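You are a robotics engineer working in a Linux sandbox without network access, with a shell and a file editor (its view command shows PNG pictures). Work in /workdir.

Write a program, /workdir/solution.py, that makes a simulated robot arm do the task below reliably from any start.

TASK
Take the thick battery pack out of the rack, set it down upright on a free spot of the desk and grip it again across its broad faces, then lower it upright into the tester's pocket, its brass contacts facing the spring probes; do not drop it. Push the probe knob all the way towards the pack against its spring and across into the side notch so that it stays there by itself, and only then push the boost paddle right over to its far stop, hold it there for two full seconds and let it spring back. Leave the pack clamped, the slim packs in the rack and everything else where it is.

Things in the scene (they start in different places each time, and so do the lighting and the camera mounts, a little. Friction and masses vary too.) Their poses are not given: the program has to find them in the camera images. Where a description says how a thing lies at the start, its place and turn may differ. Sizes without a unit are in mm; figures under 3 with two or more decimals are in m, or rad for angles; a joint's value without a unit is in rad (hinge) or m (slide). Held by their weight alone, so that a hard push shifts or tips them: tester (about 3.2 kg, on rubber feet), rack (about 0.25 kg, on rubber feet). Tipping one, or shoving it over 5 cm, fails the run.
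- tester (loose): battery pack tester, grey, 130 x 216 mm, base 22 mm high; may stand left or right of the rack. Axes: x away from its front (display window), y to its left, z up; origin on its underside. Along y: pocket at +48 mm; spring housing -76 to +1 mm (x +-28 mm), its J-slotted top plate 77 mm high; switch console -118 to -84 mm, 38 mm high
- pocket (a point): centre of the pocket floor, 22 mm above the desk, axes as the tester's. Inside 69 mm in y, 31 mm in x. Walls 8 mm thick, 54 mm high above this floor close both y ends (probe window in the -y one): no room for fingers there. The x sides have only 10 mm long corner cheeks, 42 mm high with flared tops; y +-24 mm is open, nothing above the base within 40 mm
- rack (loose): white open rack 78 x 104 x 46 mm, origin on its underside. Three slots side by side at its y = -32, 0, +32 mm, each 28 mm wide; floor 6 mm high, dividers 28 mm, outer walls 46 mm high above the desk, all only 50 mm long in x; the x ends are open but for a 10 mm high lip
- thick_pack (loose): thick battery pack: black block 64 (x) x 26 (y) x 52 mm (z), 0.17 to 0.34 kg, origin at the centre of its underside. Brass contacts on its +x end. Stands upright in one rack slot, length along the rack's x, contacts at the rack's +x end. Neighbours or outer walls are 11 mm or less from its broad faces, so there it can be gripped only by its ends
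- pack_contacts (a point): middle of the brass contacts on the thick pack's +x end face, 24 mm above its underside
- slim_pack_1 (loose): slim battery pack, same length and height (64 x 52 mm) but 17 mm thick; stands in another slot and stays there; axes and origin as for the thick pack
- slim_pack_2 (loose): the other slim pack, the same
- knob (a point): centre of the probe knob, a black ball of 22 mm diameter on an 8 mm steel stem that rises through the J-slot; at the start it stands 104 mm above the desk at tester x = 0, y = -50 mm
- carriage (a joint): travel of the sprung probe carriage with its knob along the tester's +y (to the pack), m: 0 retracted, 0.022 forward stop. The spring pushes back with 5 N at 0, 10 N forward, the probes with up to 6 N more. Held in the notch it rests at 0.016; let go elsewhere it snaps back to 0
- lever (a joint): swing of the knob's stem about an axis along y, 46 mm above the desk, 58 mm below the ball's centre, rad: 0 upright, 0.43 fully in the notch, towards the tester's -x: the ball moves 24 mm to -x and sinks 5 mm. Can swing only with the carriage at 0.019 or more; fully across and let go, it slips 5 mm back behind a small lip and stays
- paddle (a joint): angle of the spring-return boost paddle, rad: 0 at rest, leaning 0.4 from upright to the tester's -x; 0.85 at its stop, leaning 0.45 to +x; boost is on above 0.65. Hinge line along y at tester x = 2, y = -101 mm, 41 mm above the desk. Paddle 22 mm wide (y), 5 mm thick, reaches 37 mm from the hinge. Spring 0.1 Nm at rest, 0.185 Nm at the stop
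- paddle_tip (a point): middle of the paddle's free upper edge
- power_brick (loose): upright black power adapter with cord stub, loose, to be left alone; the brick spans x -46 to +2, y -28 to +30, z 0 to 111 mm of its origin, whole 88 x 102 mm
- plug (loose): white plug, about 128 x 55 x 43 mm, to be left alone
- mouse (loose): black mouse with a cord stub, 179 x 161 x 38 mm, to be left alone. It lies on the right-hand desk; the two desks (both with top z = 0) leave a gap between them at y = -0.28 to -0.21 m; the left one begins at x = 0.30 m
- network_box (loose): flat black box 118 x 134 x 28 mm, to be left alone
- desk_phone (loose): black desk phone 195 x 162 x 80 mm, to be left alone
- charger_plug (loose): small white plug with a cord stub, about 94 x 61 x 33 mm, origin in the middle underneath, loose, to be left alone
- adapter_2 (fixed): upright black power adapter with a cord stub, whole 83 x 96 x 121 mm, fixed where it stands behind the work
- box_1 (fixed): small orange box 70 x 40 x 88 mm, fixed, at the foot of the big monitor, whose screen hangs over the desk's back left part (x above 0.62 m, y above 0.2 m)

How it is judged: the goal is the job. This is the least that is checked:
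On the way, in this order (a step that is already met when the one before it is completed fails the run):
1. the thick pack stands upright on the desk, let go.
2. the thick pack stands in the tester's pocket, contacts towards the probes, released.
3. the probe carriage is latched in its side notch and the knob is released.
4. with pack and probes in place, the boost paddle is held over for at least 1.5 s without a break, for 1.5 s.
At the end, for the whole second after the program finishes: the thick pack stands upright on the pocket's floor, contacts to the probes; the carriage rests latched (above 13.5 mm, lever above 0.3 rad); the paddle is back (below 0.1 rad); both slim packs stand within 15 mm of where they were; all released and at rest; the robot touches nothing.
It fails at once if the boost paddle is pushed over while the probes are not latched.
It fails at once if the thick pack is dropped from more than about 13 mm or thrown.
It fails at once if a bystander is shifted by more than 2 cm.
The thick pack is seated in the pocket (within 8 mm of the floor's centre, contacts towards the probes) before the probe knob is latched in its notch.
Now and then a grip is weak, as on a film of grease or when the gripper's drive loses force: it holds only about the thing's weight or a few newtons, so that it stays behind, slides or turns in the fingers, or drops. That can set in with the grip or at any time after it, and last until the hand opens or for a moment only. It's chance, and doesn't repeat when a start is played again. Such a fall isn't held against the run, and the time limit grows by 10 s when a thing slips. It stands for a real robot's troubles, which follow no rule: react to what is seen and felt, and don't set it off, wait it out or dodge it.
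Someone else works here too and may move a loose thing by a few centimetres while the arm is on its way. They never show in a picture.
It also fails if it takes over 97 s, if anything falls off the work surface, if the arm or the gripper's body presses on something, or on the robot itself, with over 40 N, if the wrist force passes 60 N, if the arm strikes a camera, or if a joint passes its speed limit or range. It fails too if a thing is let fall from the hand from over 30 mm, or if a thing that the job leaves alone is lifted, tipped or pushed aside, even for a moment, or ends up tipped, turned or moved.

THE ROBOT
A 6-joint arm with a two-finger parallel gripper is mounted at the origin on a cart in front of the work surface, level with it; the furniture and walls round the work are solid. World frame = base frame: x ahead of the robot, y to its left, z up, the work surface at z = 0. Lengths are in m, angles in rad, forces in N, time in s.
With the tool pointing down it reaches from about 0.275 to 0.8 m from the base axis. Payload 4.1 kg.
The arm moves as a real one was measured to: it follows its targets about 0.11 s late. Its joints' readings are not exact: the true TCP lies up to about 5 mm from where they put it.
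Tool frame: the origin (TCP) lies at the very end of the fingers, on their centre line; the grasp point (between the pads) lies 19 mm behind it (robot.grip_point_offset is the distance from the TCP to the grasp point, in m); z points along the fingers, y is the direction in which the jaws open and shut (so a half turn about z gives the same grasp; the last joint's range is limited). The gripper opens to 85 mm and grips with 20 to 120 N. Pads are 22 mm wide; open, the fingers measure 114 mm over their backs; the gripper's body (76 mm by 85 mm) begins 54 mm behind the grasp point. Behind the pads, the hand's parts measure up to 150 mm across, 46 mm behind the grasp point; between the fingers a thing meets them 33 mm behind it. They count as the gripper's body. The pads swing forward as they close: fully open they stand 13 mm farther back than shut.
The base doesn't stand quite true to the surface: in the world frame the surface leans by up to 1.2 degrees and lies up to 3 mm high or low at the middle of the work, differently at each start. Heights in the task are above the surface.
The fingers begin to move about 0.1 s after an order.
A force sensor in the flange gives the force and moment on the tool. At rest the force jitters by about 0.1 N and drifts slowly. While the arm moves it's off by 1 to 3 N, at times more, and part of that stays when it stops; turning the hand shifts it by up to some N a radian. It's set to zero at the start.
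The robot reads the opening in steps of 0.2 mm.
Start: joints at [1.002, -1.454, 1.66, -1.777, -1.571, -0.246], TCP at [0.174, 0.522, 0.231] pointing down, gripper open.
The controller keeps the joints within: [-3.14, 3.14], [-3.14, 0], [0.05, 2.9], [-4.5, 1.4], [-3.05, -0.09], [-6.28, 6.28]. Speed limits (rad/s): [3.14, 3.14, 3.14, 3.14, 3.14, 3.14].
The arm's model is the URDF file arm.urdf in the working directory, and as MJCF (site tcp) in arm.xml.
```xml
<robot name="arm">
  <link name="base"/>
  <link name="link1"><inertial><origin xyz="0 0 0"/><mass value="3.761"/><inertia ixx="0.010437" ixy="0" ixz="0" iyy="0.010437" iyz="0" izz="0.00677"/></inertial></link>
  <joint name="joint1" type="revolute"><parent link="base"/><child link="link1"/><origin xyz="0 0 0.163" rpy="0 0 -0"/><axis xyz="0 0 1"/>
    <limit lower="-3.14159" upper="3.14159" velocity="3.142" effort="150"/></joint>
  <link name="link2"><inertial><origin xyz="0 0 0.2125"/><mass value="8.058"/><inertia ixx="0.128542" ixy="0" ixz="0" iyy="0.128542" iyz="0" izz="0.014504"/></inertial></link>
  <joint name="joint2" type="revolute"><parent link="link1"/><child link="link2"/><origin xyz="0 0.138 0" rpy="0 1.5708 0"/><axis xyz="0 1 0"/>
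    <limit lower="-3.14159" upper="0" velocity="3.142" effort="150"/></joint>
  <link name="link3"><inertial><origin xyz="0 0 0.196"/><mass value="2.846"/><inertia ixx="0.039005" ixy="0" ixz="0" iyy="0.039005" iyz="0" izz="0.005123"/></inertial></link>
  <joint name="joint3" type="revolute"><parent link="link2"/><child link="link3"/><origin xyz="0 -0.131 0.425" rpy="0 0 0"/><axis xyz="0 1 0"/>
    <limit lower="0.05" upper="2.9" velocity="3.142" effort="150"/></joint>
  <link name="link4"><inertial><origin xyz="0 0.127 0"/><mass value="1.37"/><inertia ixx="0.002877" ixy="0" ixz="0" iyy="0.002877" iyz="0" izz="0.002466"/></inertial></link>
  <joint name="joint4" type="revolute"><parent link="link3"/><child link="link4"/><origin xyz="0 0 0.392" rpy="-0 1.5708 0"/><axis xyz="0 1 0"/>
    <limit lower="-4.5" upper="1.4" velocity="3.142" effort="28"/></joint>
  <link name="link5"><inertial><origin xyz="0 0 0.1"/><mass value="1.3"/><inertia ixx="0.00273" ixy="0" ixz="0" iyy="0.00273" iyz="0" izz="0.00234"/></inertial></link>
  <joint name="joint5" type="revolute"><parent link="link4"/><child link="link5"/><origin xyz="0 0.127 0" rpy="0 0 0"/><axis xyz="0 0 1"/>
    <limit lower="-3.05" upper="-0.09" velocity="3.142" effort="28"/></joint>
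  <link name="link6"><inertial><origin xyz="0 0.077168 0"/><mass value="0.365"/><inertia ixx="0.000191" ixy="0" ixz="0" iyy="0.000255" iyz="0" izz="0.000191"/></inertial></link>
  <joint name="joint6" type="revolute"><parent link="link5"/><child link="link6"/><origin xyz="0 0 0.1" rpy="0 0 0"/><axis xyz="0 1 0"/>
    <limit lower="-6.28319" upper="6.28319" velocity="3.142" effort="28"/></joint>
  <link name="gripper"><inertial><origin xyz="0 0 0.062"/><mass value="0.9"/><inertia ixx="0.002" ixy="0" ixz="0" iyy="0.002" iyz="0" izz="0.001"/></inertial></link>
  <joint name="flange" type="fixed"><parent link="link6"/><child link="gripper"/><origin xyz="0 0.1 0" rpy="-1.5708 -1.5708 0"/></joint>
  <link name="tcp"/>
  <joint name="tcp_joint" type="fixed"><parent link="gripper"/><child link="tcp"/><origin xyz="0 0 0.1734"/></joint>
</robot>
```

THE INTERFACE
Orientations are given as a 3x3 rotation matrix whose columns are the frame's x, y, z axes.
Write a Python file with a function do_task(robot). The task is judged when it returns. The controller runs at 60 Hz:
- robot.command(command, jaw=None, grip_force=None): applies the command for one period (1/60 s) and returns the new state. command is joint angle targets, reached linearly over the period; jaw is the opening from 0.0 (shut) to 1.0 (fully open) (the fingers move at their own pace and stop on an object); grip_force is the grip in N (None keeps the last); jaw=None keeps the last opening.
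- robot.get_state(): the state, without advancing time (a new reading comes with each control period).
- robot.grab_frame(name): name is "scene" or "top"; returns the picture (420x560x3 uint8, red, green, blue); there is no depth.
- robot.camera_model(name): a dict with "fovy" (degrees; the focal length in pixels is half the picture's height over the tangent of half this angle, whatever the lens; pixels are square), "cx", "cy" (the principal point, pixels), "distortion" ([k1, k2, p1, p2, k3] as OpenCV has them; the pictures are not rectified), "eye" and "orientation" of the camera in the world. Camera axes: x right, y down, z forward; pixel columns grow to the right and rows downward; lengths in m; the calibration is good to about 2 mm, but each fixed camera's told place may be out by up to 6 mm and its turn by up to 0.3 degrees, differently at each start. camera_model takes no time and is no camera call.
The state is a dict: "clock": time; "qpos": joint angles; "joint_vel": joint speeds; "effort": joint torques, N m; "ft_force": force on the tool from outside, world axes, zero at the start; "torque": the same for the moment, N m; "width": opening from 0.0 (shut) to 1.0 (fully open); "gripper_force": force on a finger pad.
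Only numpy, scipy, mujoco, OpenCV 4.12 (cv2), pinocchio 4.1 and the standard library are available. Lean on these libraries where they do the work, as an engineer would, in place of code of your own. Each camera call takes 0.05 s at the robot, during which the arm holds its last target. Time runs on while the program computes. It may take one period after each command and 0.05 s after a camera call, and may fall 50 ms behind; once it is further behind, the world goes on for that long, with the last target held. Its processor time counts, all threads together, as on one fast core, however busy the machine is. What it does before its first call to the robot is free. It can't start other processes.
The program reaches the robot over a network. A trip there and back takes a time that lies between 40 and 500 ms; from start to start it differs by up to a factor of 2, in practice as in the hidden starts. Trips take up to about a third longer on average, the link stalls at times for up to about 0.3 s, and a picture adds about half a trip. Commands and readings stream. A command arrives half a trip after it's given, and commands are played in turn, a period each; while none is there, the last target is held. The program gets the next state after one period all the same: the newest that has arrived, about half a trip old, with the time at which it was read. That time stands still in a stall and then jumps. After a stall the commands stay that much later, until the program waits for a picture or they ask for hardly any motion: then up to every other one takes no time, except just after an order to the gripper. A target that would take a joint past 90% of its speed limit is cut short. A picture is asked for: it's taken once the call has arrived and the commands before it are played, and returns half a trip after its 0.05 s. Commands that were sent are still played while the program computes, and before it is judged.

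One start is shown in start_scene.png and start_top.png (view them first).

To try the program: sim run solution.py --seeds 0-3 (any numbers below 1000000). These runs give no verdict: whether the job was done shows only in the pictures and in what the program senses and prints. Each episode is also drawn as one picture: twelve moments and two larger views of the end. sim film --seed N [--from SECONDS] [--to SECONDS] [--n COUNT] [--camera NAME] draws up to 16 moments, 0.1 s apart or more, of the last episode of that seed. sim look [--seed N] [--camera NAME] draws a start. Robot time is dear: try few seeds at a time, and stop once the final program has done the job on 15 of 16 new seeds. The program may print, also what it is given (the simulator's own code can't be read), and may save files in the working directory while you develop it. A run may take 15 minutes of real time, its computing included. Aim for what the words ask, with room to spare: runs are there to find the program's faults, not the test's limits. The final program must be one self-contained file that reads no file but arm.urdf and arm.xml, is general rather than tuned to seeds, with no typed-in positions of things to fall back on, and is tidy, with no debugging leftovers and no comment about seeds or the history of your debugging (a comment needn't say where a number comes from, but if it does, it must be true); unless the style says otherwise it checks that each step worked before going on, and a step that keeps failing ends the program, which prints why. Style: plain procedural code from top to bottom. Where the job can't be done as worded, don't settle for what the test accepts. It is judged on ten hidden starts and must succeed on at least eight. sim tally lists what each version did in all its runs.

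View /workdir/start_scene.png

View /workdir/start_top.png

```bash
cd /workdir; ls -la; cat arm.xml; sim --help; sim run --help; sim look --help; sim film --help; nproc; python -V
```

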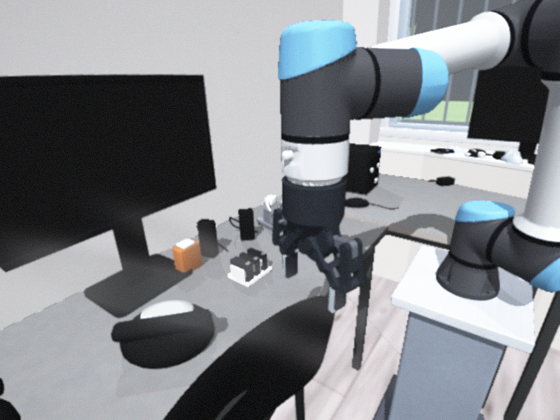

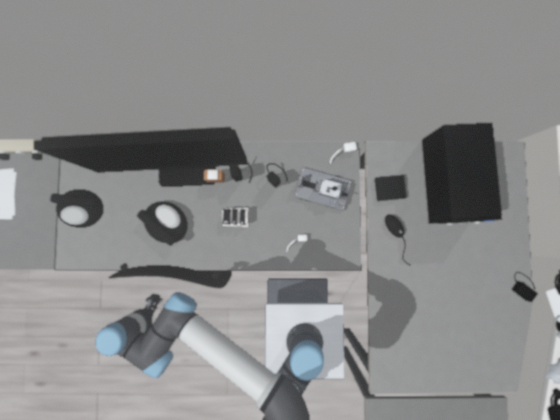

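```text
total 664
drwxr-xr-x  3 agent agent   4096 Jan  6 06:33 .
drwxr-xr-x 23 root  root    4096 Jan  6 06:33 ..
-rw-r--r--  1 agent agent   2853 Jan  1  1970 arm.urdf
-rw-r--r--  1 agent agent   1908 Jan  1  1970 arm.xml
drwxr-xr-x  2 agent agent   4096 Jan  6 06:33 pics
-rw-r--r--  1 agent agent 381286 Jan  1  1970 start_scene.png
-rw-r--r--  1 agent agent 272547 Jan  1  1970 start_top.png
<mujoco model="arm">
  <compiler angle="radian" eulerseq="XYZ"/>
  <worldbody>
    <body name="link1" pos="0 0 0.163" euler="0 0 -0">
      <joint name="joint1" axis="0 0 1" range="-3.14159 3.14159" armature="2.92"/>
      <inertial pos="0 0 0" mass="3.761" fullinertia="0.010437 0.010437 0.00677 0 0 0"/>
      <body name="link2" pos="0 0.138 0" euler="0 1.5708 0">
        <joint name="joint2" axis="0 1 0" range="-3.14159 0" armature="2.92"/>
        <inertial pos="0 0 0.2125" mass="8.058" fullinertia="0.128542 0.128542 0.014504 0 0 0"/>
        <body name="link3" pos="0 -0.131 0.425" euler="0 0 0">
          <joint name="joint3" axis="0 1 0" range="0.05 2.9" armature="2.59"/>
          <inertial pos="0 0 0.196" mass="2.846" fullinertia="0.039005 0.039005 0.005123 0 0 0"/>
          <body name="link4" pos="0 0 0.392" euler="-0 1.5708 0">
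            <joint name="joint4" axis="0 1 0" range="-4.5 1.4" armature="0.302"/>
            <inertial pos="0 0.127 0" mass="1.37" fullinertia="0.002877 0.002877 0.002466 0 0 0"/>
            <body name="link5" pos="0 0.127 0" euler="0 0 0">
              <joint name="joint5" axis="0 0 1" range="-3.05 -0.09" armature="0.297"/>
              <inertial pos="0 0 0.1" mass="1.3" fullinertia="0.00273 0.00273 0.00234 0 0 0"/>
              <body name="link6" pos="0 0 0.1" euler="0 0 0">
                <joint name="joint6" axis="0 1 0" range="-6.28319 6.28319" armature="0.292"/>
                <inertial pos="0 0.077168 0" mass="0.365" fullinertia="0.000191 0.000255 0.000191 0 0 0"/>
                <body name="gripper" pos="0 0.1 0" euler="-1.5708 -1.5708 0">
                  <inertial pos="0 0 0.062" mass="0.9" diaginertia="0.002 0.002 0.001"/>
                  <site name="tcp" pos="0 0 0.1734"/>
                </body>
              </body>
            </body>
          </body>
        </body>
      </body>
    </body>
  </worldbody>
</mujoco>usage: sim [-h] {run,look,film,tally} ...

positional arguments:
  {run,look,film,tally}

options:
  -h, --help            show this help message and exit
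usage: sim run [-h] [--seeds SEEDS] [--film] program

positional arguments:
  program

options:
  -h, --help     show this help message and exit
  --seeds SEEDS
  --film
usage: sim look [-h] [--seed SEED] [--camera CAMERA]

options:
  -h, --help       show this help message and exit
  --seed SEED
  --camera CAMERA
usage: sim film [-h] [--seed SEED] [--from START] [--to STOP] [--n N]
                [--camera CAMERA]

options:
  -h, --help       show this help message and exit
  --seed SEED
  --from START
  --to STOP
  --n N
  --camera CAMERA
4
Python 3.13.15
```

```bash
cd /workdir; ls pics; sim look --seed 1; sim look --seed 1 --camera top; ls pics; sim tally
cat > probe.py <<'E'
import numpy as np, cv2, pickle, time
def do_task(robot):
    for n in ("scene","top"):
        print(n, robot.camera_model(n))
    print(robot.get_state())
    print([a for a in dir(robot) if not a.startswith('_')], robot.grip_point_offset)
E
sim run probe.py --seeds 0
```

```text
picture: /workdir/pics/look_1.png
picture: /workdir/pics/look_2.png
look_1.png
look_2.png
no runs yet
seed 0: ran (1.3 s)
  peaks (forces smoothed over 0.04 s; joint_speed as a share of its limit): {'wrist_N': 0.02, 'joint_speed': 0.0}
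  printed:
    scene {'fovy': 68.32940763461119, 'cx': 276.42070461291235, 'cy': 212.19601205243404, 'distortion': array([-0.04872442,  0.        ,  0.        ,  0.        ,  0.        ]), 'eye': array([0.00127804, 0.80514513, 0.46824439]), 'orientation': array([[-0.81104604, -0.20639676,  0.54736158],
           [-0.58419842,  0.3341986 , -0.73961037],
           [-0.03027429, -0.91962583, -0.39162711]])}
    top {'fovy': 63.20561114674028, 'cx': 281.5837196623666, 'cy': 206.54508444371228, 'distortion': array([-0.01324317,  0.        ,  0.        ,  0.        ,  0.        ]), 'eye': array([0.47433975, 0.10282792, 1.40376872]), 'orientation': array([[ 0.00267937, -0.99744761,  0.07135181],
           [-0.99995137, -0.00199519,  0.00965844],
           [-0.00949143, -0.07137422, -0.99740445]])}
    {'clock': 0.0, 'qpos': array([ 1.00188 , -1.453512,  1.660032, -1.777296, -1.5708  , -0.246144]), 'joint_vel': array([ 4.71724910e-04, -1.02147424e-04, -4.90239381e-04, -5.92001093e-04,
           -4.52999585e-04,  8.96867050e-05]), 'effort': array([-2.79498359e-02, -2.84850121e+01, -2.26030005e+01, -2.51291879e+00,
           -1.63008587e-02,  5.38899350e-03]), 'ft_force': array([0., 0., 0.]), 'torque': array([-3.60222632e-05, -5.06844752e-04,  3.06595662e-04]), 'gripper_force': 0.0, 'width': 1.0003981264637}
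    ['Unreachable', 'camera_model', 'command', 'get_state', 'grab_frame', 'grip_point_offset'] 0.0187
1 run
```

View /workdir/pics/look_1.png

View /workdir/pics/look_2.png

```bash
cd /workdir; ls -la pics; python -c "
import cv2
for f in ['pics/look_1.png','pics/look_2.png']: print(cv2.imread(f).shape)
a=cv2.imread('start_top.png')[130:280,190:380]
cv2.imwrite('t.png',cv2.resize(a,None,fx=6,fy=6,interpolation=cv2.INTER_CUBIC))
"; python -c "import matplotlib; print(matplotlib.__version__)"; python -c "import mujoco; print(mujoco.__version__)"; pip list 2>/dev/null
```

View /workdir/t.png

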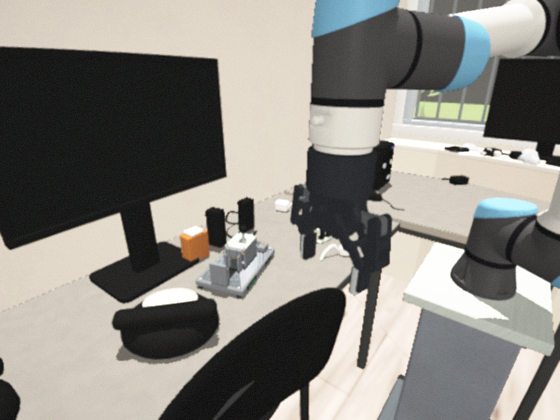

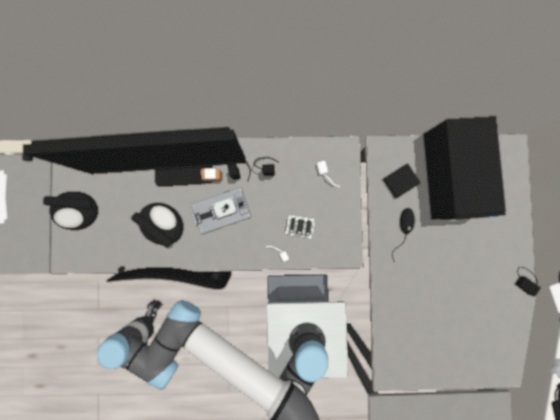

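```text
total 656
drwxr-xr-x 2 agent agent   4096 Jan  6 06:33 .
drwxr-xr-x 3 agent agent   4096 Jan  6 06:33 ..
-rw-r--r-- 1 agent agent 381688 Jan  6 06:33 look_1.png
-rw-r--r-- 1 agent agent 277245 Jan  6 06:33 look_2.png
(420, 560, 3)
(420, 560, 3)
3.10.0
Traceback (most recent call last):
  File "<string>", line 1, in <module>
    import matplotlib; print(matplotlib.__version__)
    ^^^^^^^^^^^^^^^^^
ModuleNotFoundError: No module named 'matplotlib'
```

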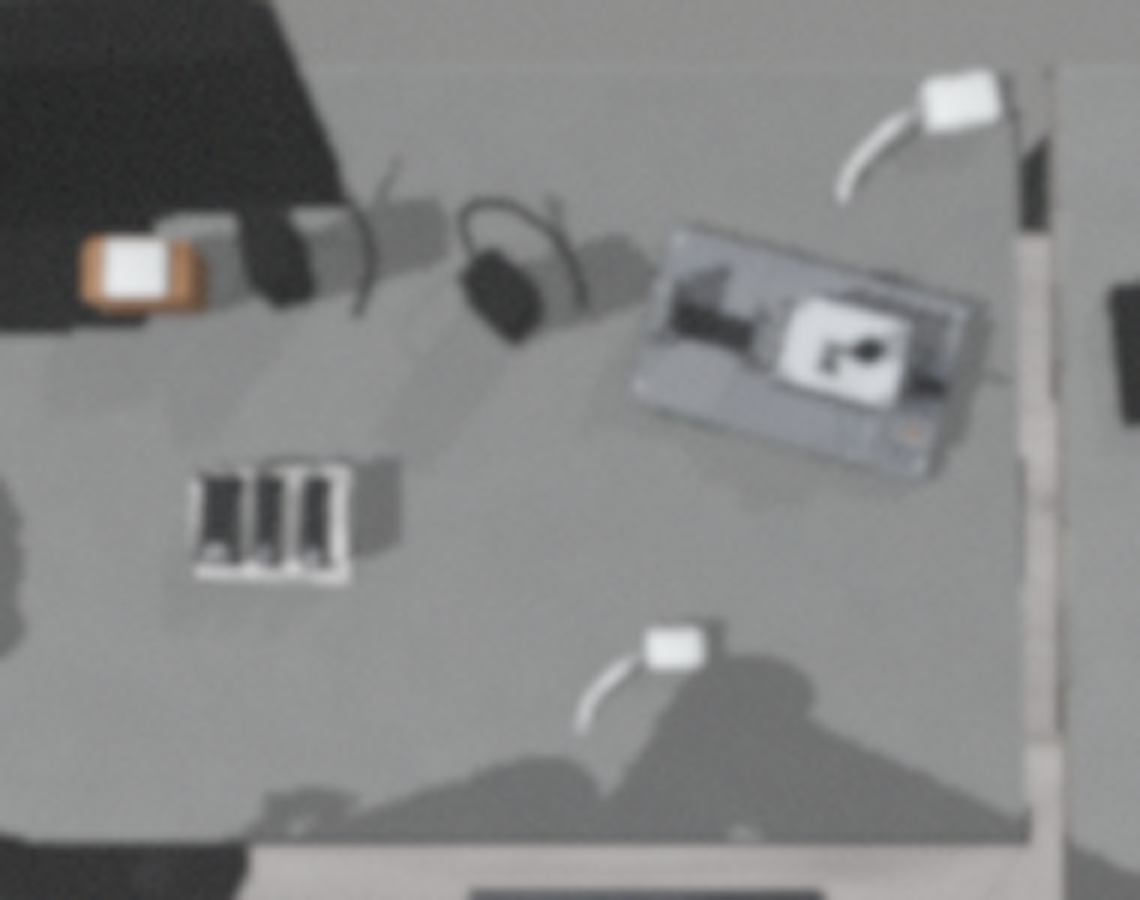

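```bash
cd /workdir; mkdir -p looks; for s in $(seq 0 23); do p=$(sim look --seed $s --camera top | awk '{print $2}'); mv $p looks/top_$s.png; done
python -c "
import cv2,numpy as np
T=[cv2.resize(cv2.imread(f'looks/top_{s}.png')[125:285,160:390],None,fx=2,fy=2,interpolation=cv2.INTER_CUBIC) for s in range(24)]
for s,t in enumerate(T): cv2.putText(t,str(s),(5,20),0,.7,(0,255,255),2)
for k in range(2):
  cv2.imwrite(f't{k}.png',np.vstack([np.hstack(T[k*12+r*3:k*12+r*3+3]) for r in range(4)]))
"
```

View /workdir/t0.png

View /workdir/t1.png

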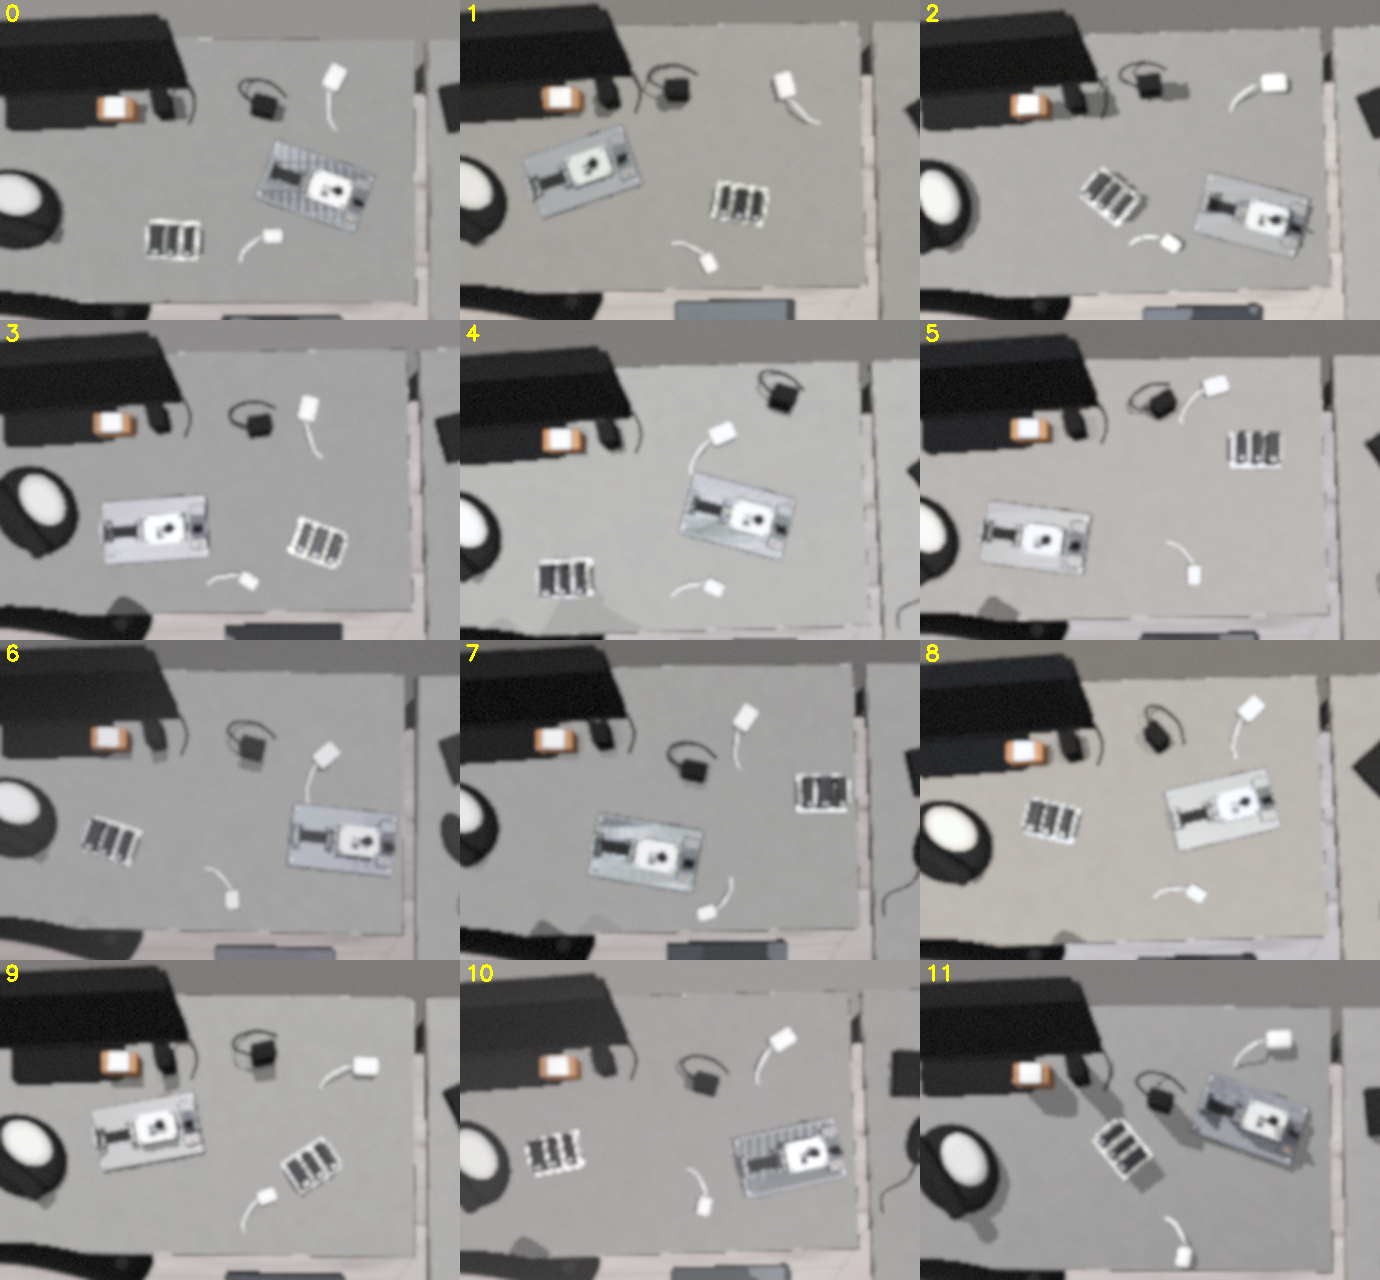

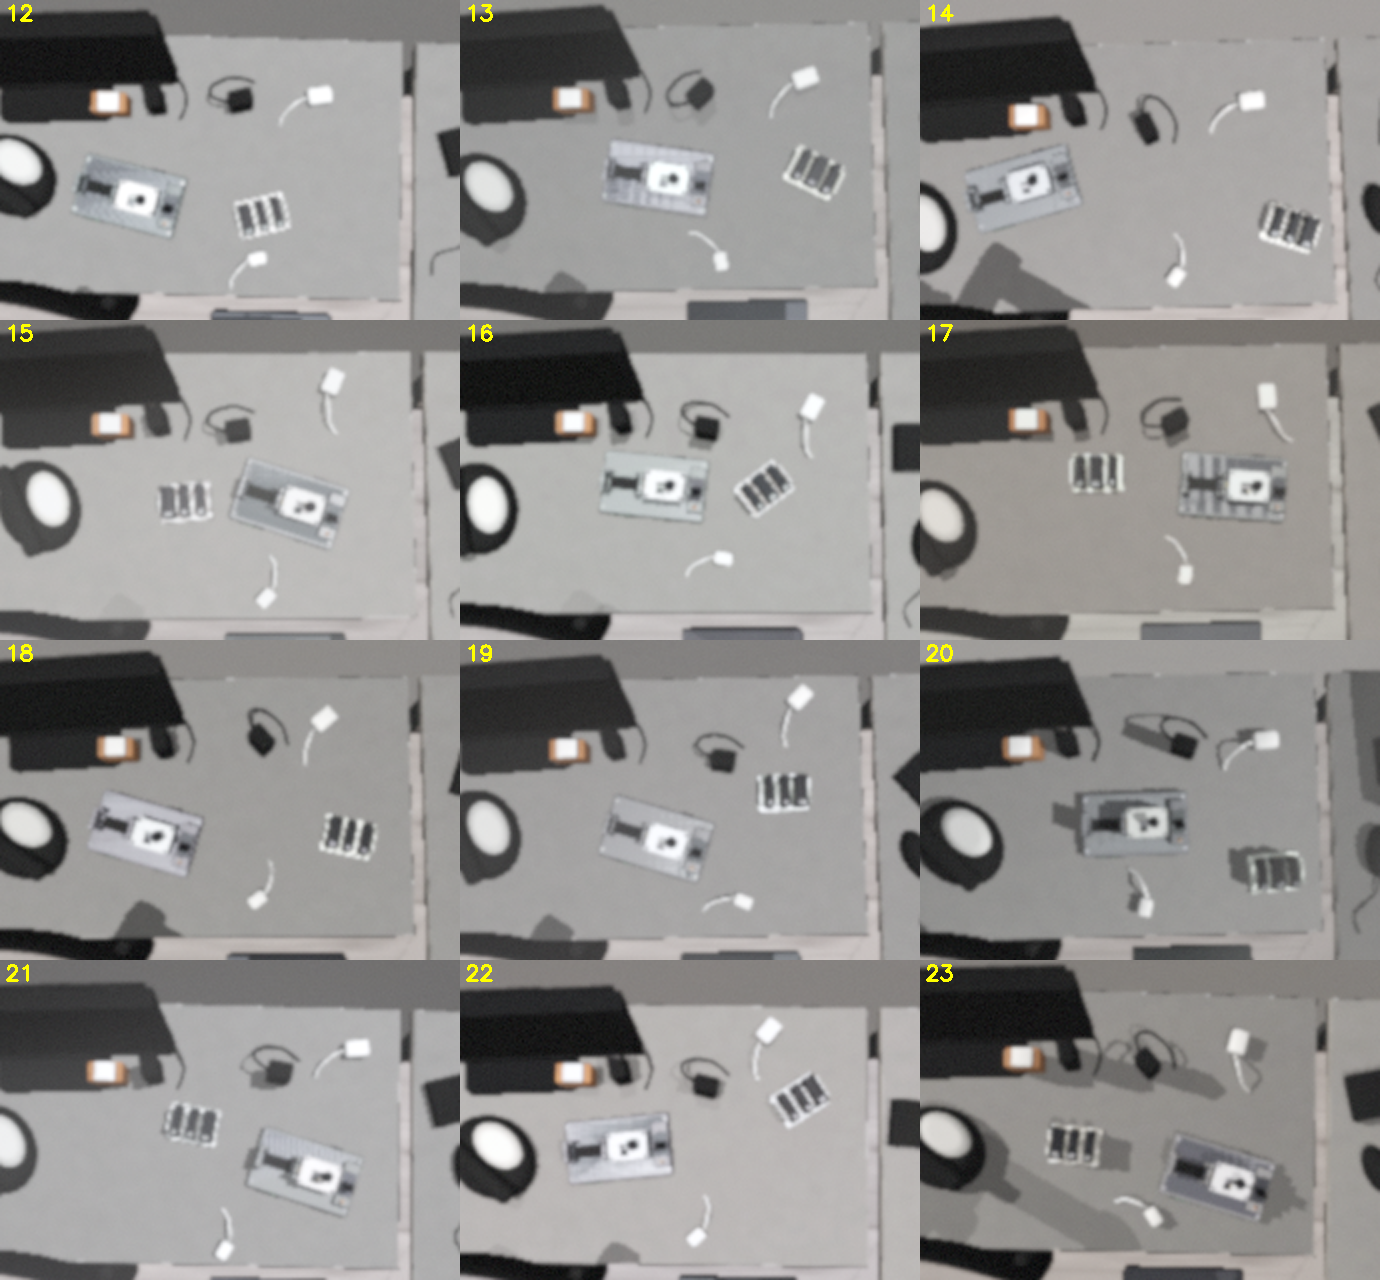

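```bash
cd /workdir; mkdir -p data; cat > probe.py <<'E'
import numpy as np, cv2, pickle, time, glob, mujoco
from scipy.spatial.transform import Rotation as Rot
M=mujoco.MjModel.from_xml_path('arm.xml'); D=mujoco.MjData(M)
def fk(q):
    D.qpos[:]=q; mujoco.mj_kinematics(M,D); return D.site_xpos[0].copy(), D.site_xmat[0].reshape(3,3).copy()
def ik(p,R,q):
    q=q.copy(); J=np.zeros((6,6))
    for _ in range(50):
        p0,R0=fk(q); e=np.r_[p-p0,Rot.from_matrix(R@R0.T).as_rotvec()]
        if np.abs(e).max()<1e-6: break
        mujoco.mj_comPos(M,D); mujoco.mj_jacSite(M,D,J[:3],J[3:],0)
        d=np.linalg.solve(J,e); q+=d*min(1,0.3/np.abs(d).max())
    return q
def down(a): return np.array([[np.cos(a),np.sin(a),0],[np.sin(a),-np.cos(a),0],[0,0,-1]])
def do_task(robot):
    log=[]; out={'cams':{n:robot.camera_model(n) for n in('scene','top')},'shots':[]}
    q=robot.get_state()['qpos'].copy()
    print(fk(q))
    def cmd(qq,jaw=None):
        s=robot.command(qq,jaw); log.append((qq.copy(),jaw,s)); return s
    def go(q1,T,jaw=None):
        nonlocal q
        n=int(T*60)
        for i in range(1,n+1):
            u=i/n; u=u**3*(10-15*u+6*u*u); cmd(q+(q1-q)*u,jaw)
        q=q1
    def shot(n=1):
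        for c in('top','scene'):
            for i in range(n):
                t=robot.get_state()['clock']; im=robot.grab_frame(c); s=robot.get_state(); out['shots'].append((c,im,s,q.copy())); 
        print('shot',t,s['clock'])
    shot()
    p,R=fk(q)
    go(ik(p+[0,0,.1],R,q),.6)
    go(ik(np.array([.28,-.02,.3]),down(0),q),1.6); go(q,.4); shot(2)
    print(q)
    go(ik(np.array([.45,.05,.17]),down(0),q),1.2); go(q,.4); shot()
    go(q,1.2,0.0); shot()
    go(ik(np.array([.45,.05,.17]),down(np.pi/2),q),1.2); go(q,.4); shot()
    go(q,1.2,1.0); shot()
    out['log']=log
    pickle.dump(out,open('data/p%02d.pkl'%len(glob.glob('data/p*.pkl')),'wb'))
E
sim run probe.py --seeds 0-1; ls pics data
```

```text
seed 0: ran (11.83 s)
  peaks (forces smoothed over 0.04 s; joint_speed as a share of its limit): {'wrist_N': 2.13, 'joint_speed': 0.76}
  printed:
    (array([0.17445892, 0.5215655 , 0.23129432]), array([[ 3.17193455e-01,  9.48360855e-01, -8.32994696e-06],
           [ 9.48360855e-01, -3.17193456e-01, -2.64582110e-05],
           [-2.77341362e-05,  4.92575737e-07, -1.00000000e+00]]))
    shot 0.1333 0.3
    shot 3.4 3.5667
    [-0.56895114 -2.17286061  2.01886177 -1.41680285 -1.57079323 -0.56894746]
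    shot 5.3333 5.5
    shot 6.8667 7.0333
    shot 8.8 8.9667
    shot 10.3333 10.5
seed 1: ran (11.76 s)
  peaks (forces smoothed over 0.04 s; joint_speed as a share of its limit): {'wrist_N': 2.12, 'joint_speed': 0.76}
  printed:
    (array([0.17445539, 0.52158375, 0.23129553]), array([[ 3.17227596e-01,  9.48349436e-01,  4.59939813e-06],
           [ 9.48349436e-01, -3.17227596e-01, -6.23866322e-06],
           [-4.45737673e-06,  6.34091276e-06, -1.00000000e+00]]))
    shot 0.125 0.2833
    shot 3.3667 3.525
    [-0.56895114 -2.17286061  2.01886177 -1.41680285 -1.57079323 -0.56894746]
    shot 5.2917 5.45
    shot 6.8167 6.975
    shot 8.7333 8.9
    shot 10.2667 10.425
seed 0 drawn, picture: /workdir/pics/film_3_0.png
seed 1 drawn, picture: /workdir/pics/film_3_1.png
2 run
data:
p00.pkl
p01.pkl

pics:
film_3_0.png
film_3_1.png
look_1.png
look_2.png
```

View /workdir/pics/film_3_1.png

```bash
cd /workdir; python -c "
import pickle,cv2,numpy as np
np.set_printoptions(precision=4,suppress=True,linewidth=200)
d=pickle.load(open('data/p01.pkl','rb'))
S=d['shots']; print([s[0] for s in S])
r=[]
for i in (2,6,10):
  a=S[i][1][100:310,140:420]; j=i+2 if i==2 else i+1; b=S[j][1][130:340,140:420]
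  r.append(np.hstack([a,b]))
cv2.imwrite('t.png',cv2.resize(np.vstack(r),None,fx=2.5,fy=2.5,interpolation=cv2.INTER_CUBIC)[...,::-1])
L=d['log']
for k in list(range(30,170,6))+list(range(250,340,4)): q,j,s=L[k]; print(k,j,round(s['clock'],3),q[0].round(4),s['qpos'][0].round(4),round(s['width'],4),s['ft_force'],round(s['gripper_force'],1))
print((S[2][1].astype(float)-S[3][1]).std(),(S[4][1].astype(float)-S[5][1]).std())
"
```

View /workdir/t.png

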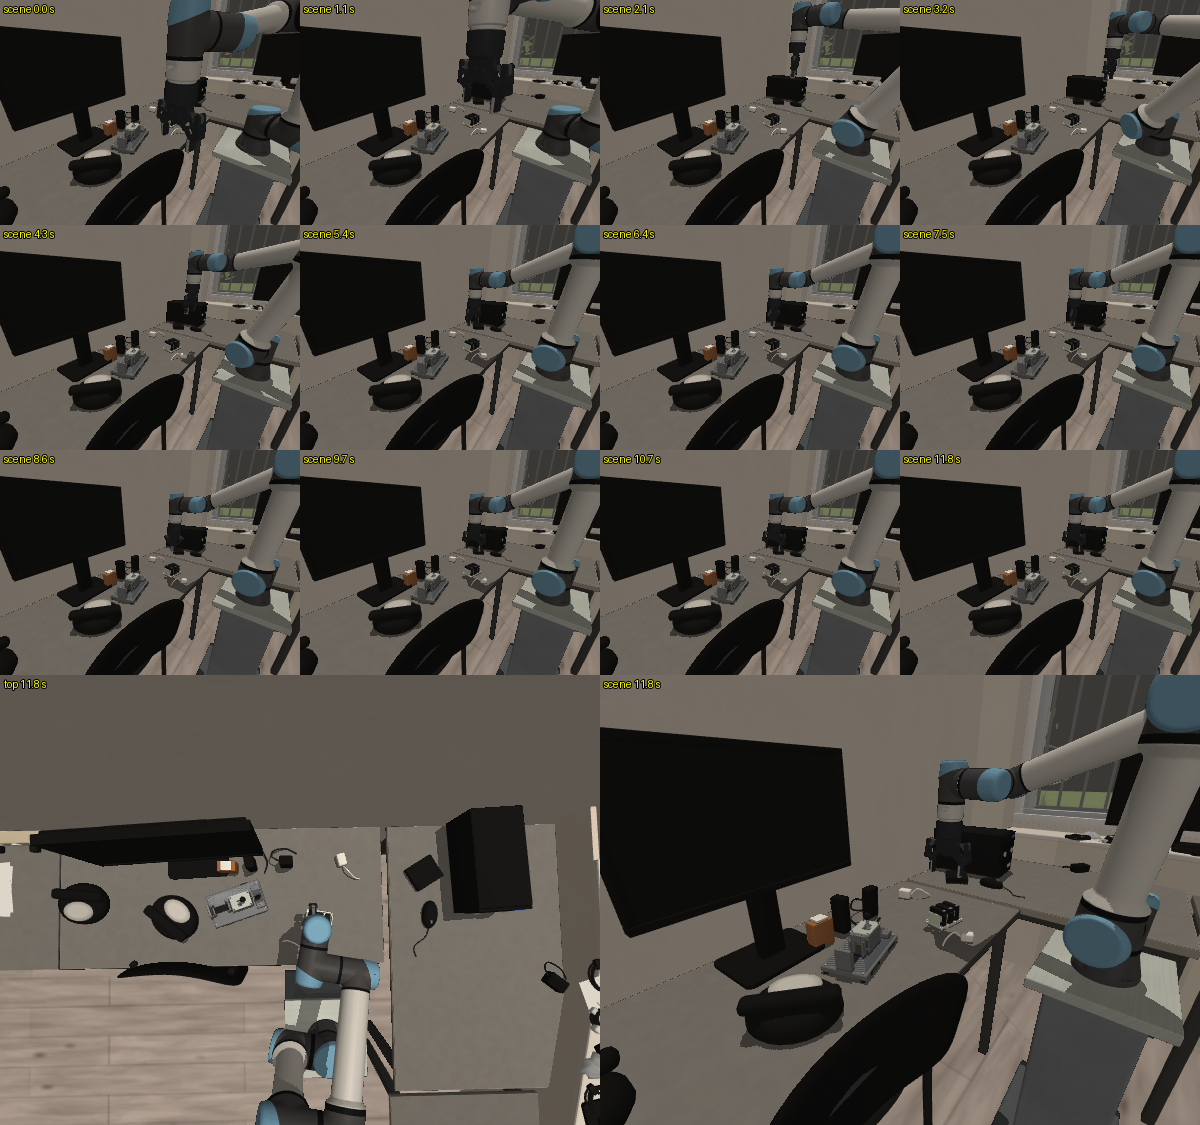

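```text
['top', 'scene', 'top', 'top', 'scene', 'scene', 'top', 'scene', 'top', 'scene', 'top', 'scene', 'top', 'scene']
30 None 0.8 1.0019 1.0019 1.0004 [-0.0339 -0.2551  0.4795] 0.0
36 None 0.9 1.0019 1.0019 1.0004 [0.0655 0.484  1.5271] 0.0
42 None 1.0 0.9965 1.0019 1.0004 [-0.0216 -0.1418  1.965 ] 0.0
48 None 1.1 0.9704 1.0008 1.0004 [-0.8012  0.241   0.0562] 0.0
54 None 1.2 0.9134 0.9901 1.0004 [-1.4357  1.3785 -0.395 ] 0.0
60 None 1.3 0.8216 0.9569 1.0004 [-2.2123  1.5166  1.4275] 0.0
66 None 1.4 0.6961 0.8926 1.0004 [-0.7347  2.2491 -0.5857] 0.0
72 None 1.5 0.5423 0.7941 1.0004 [-1.4427  1.4476 -0.5352] 0.0
78 None 1.6 0.3688 0.6636 1.0004 [-2.2564  3.784  -1.8632] 0.0
84 None 1.7 0.1858 0.5067 1.0004 [-2.2982 -0.7294 -0.5676] 0.0
90 None 1.8 0.0047 0.3323 1.0004 [-2.4668  0.6891  2.598 ] 0.0
96 None 1.9 -0.1633 0.1509 1.0004 [-1.3409 -0.8769  2.1228] 0.0
102 None 2.0 -0.3084 -0.0265 1.0004 [-3.2909 -1.8622 -0.7027] 0.0
108 None 2.1 -0.4231 -0.1889 1.0004 [-4.674  -1.8041  0.1376] 0.0
114 None 2.2 -0.5032 -0.3273 1.0004 [-4.5824 -0.7944 -1.5563] 0.0
120 None 2.3 -0.5492 -0.4347 1.0004 [-5.1986 -0.7977  0.0245] 0.0
126 None 2.4 -0.5669 -0.5082 1.0004 [-6.7671 -1.5102  0.9366] 0.0
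132 None 2.5 -0.569 -0.5491 1.0004 [-6.7565 -0.1256 -0.1694] 0.0
138 None 2.6 -0.569 -0.5649 1.0004 [-6.9382  0.0597 -0.3891] 0.0
144 None 2.7 -0.569 -0.5684 1.0004 [-6.8062  0.3003  0.1577] 0.0
150 None 2.8 -0.569 -0.5689 1.0004 [-6.6892  0.3212 -0.0782] 0.0
156 None 3.542 -0.5689 -0.569 1.0004 [-6.7846  0.3138 -0.4493] 0.0
162 None 3.642 -0.566 -0.569 1.0004 [-6.4206  0.5257 -0.1564] 0.0
168 None 3.742 -0.5522 -0.5683 1.0004 [-6.822   0.5441  0.0866] 0.0
250 None 5.108 -0.1898 -0.1898 1.0004 [-6.5505 -0.5281  0.4762] 0.0
254 0.0 5.5 -0.1898 -0.1898 1.0004 [-6.6349 -0.4578  0.3711] 0.0
258 0.0 5.567 -0.1898 -0.1898 1.0004 [-6.7352 -0.0497  0.7335] 0.0
262 0.0 5.633 -0.1898 -0.1898 0.9943 [-6.2826 -0.0888  0.3875] 0.0
266 0.0 5.7 -0.1898 -0.1899 0.8965 [-6.5677 -0.2945  0.284 ] 0.0
270 0.0 5.767 -0.1898 -0.1898 0.7905 [-7.1645 -0.1265  0.3003] 0.0
274 0.0 5.833 -0.1898 -0.1898 0.6764 [-6.8164 -0.3905  0.5123] 0.0
278 0.0 5.9 -0.1898 -0.1898 0.5603 [-6.6611 -0.2031  0.5489] 0.0
282 0.0 5.967 -0.1898 -0.1898 0.4381 [-7.024  -0.0109  0.4963] 0.0
286 0.0 6.033 -0.1898 -0.1898 0.3158 [-6.931  -0.4954  0.5364] 0.0
290 0.0 6.1 -0.1898 -0.1898 0.1895 [-6.9477 -0.1859  0.7365] 0.0
294 0.0 6.167 -0.1898 -0.1898 0.0693 [-6.901  -0.5691  0.2735] 0.0
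298 0.0 6.233 -0.1898 -0.1898 0.002 [-6.5244 -0.189   0.0944] 0.0
302 0.0 6.3 -0.1898 -0.1898 0.0 [-6.6285 -0.3912  0.3669] 0.0
306 0.0 6.367 -0.1898 -0.1898 0.0 [-6.9048 -0.5859  0.2384] 0.0
310 0.0 6.433 -0.1898 -0.1898 0.0 [-6.4398  0.193   0.6591] 0.0
314 0.0 6.5 -0.1898 -0.1898 0.0 [-6.8389 -0.2996  0.5016] 0.0
318 0.0 6.567 -0.1898 -0.1898 0.0 [-6.6382 -0.1405  0.3353] 0.0
322 0.0 6.633 -0.1898 -0.1898 0.0 [-6.7634 -0.0922  0.3204] 0.0
326 None 7.025 -0.1898 -0.1898 0.0 [-7.1651 -0.139   0.5175] 0.0
330 None 7.092 -0.1898 -0.1898 0.0 [-6.7186 -0.3038  0.4448] 0.0
334 None 7.158 -0.1898 -0.1898 0.0 [-6.7554 -0.165  -0.1017] 0.0
338 None 7.225 -0.1898 -0.1898 0.0 [-6.7471 -0.6178  0.1226] 0.0
1.4630923837223422 3.1606059028812283
```

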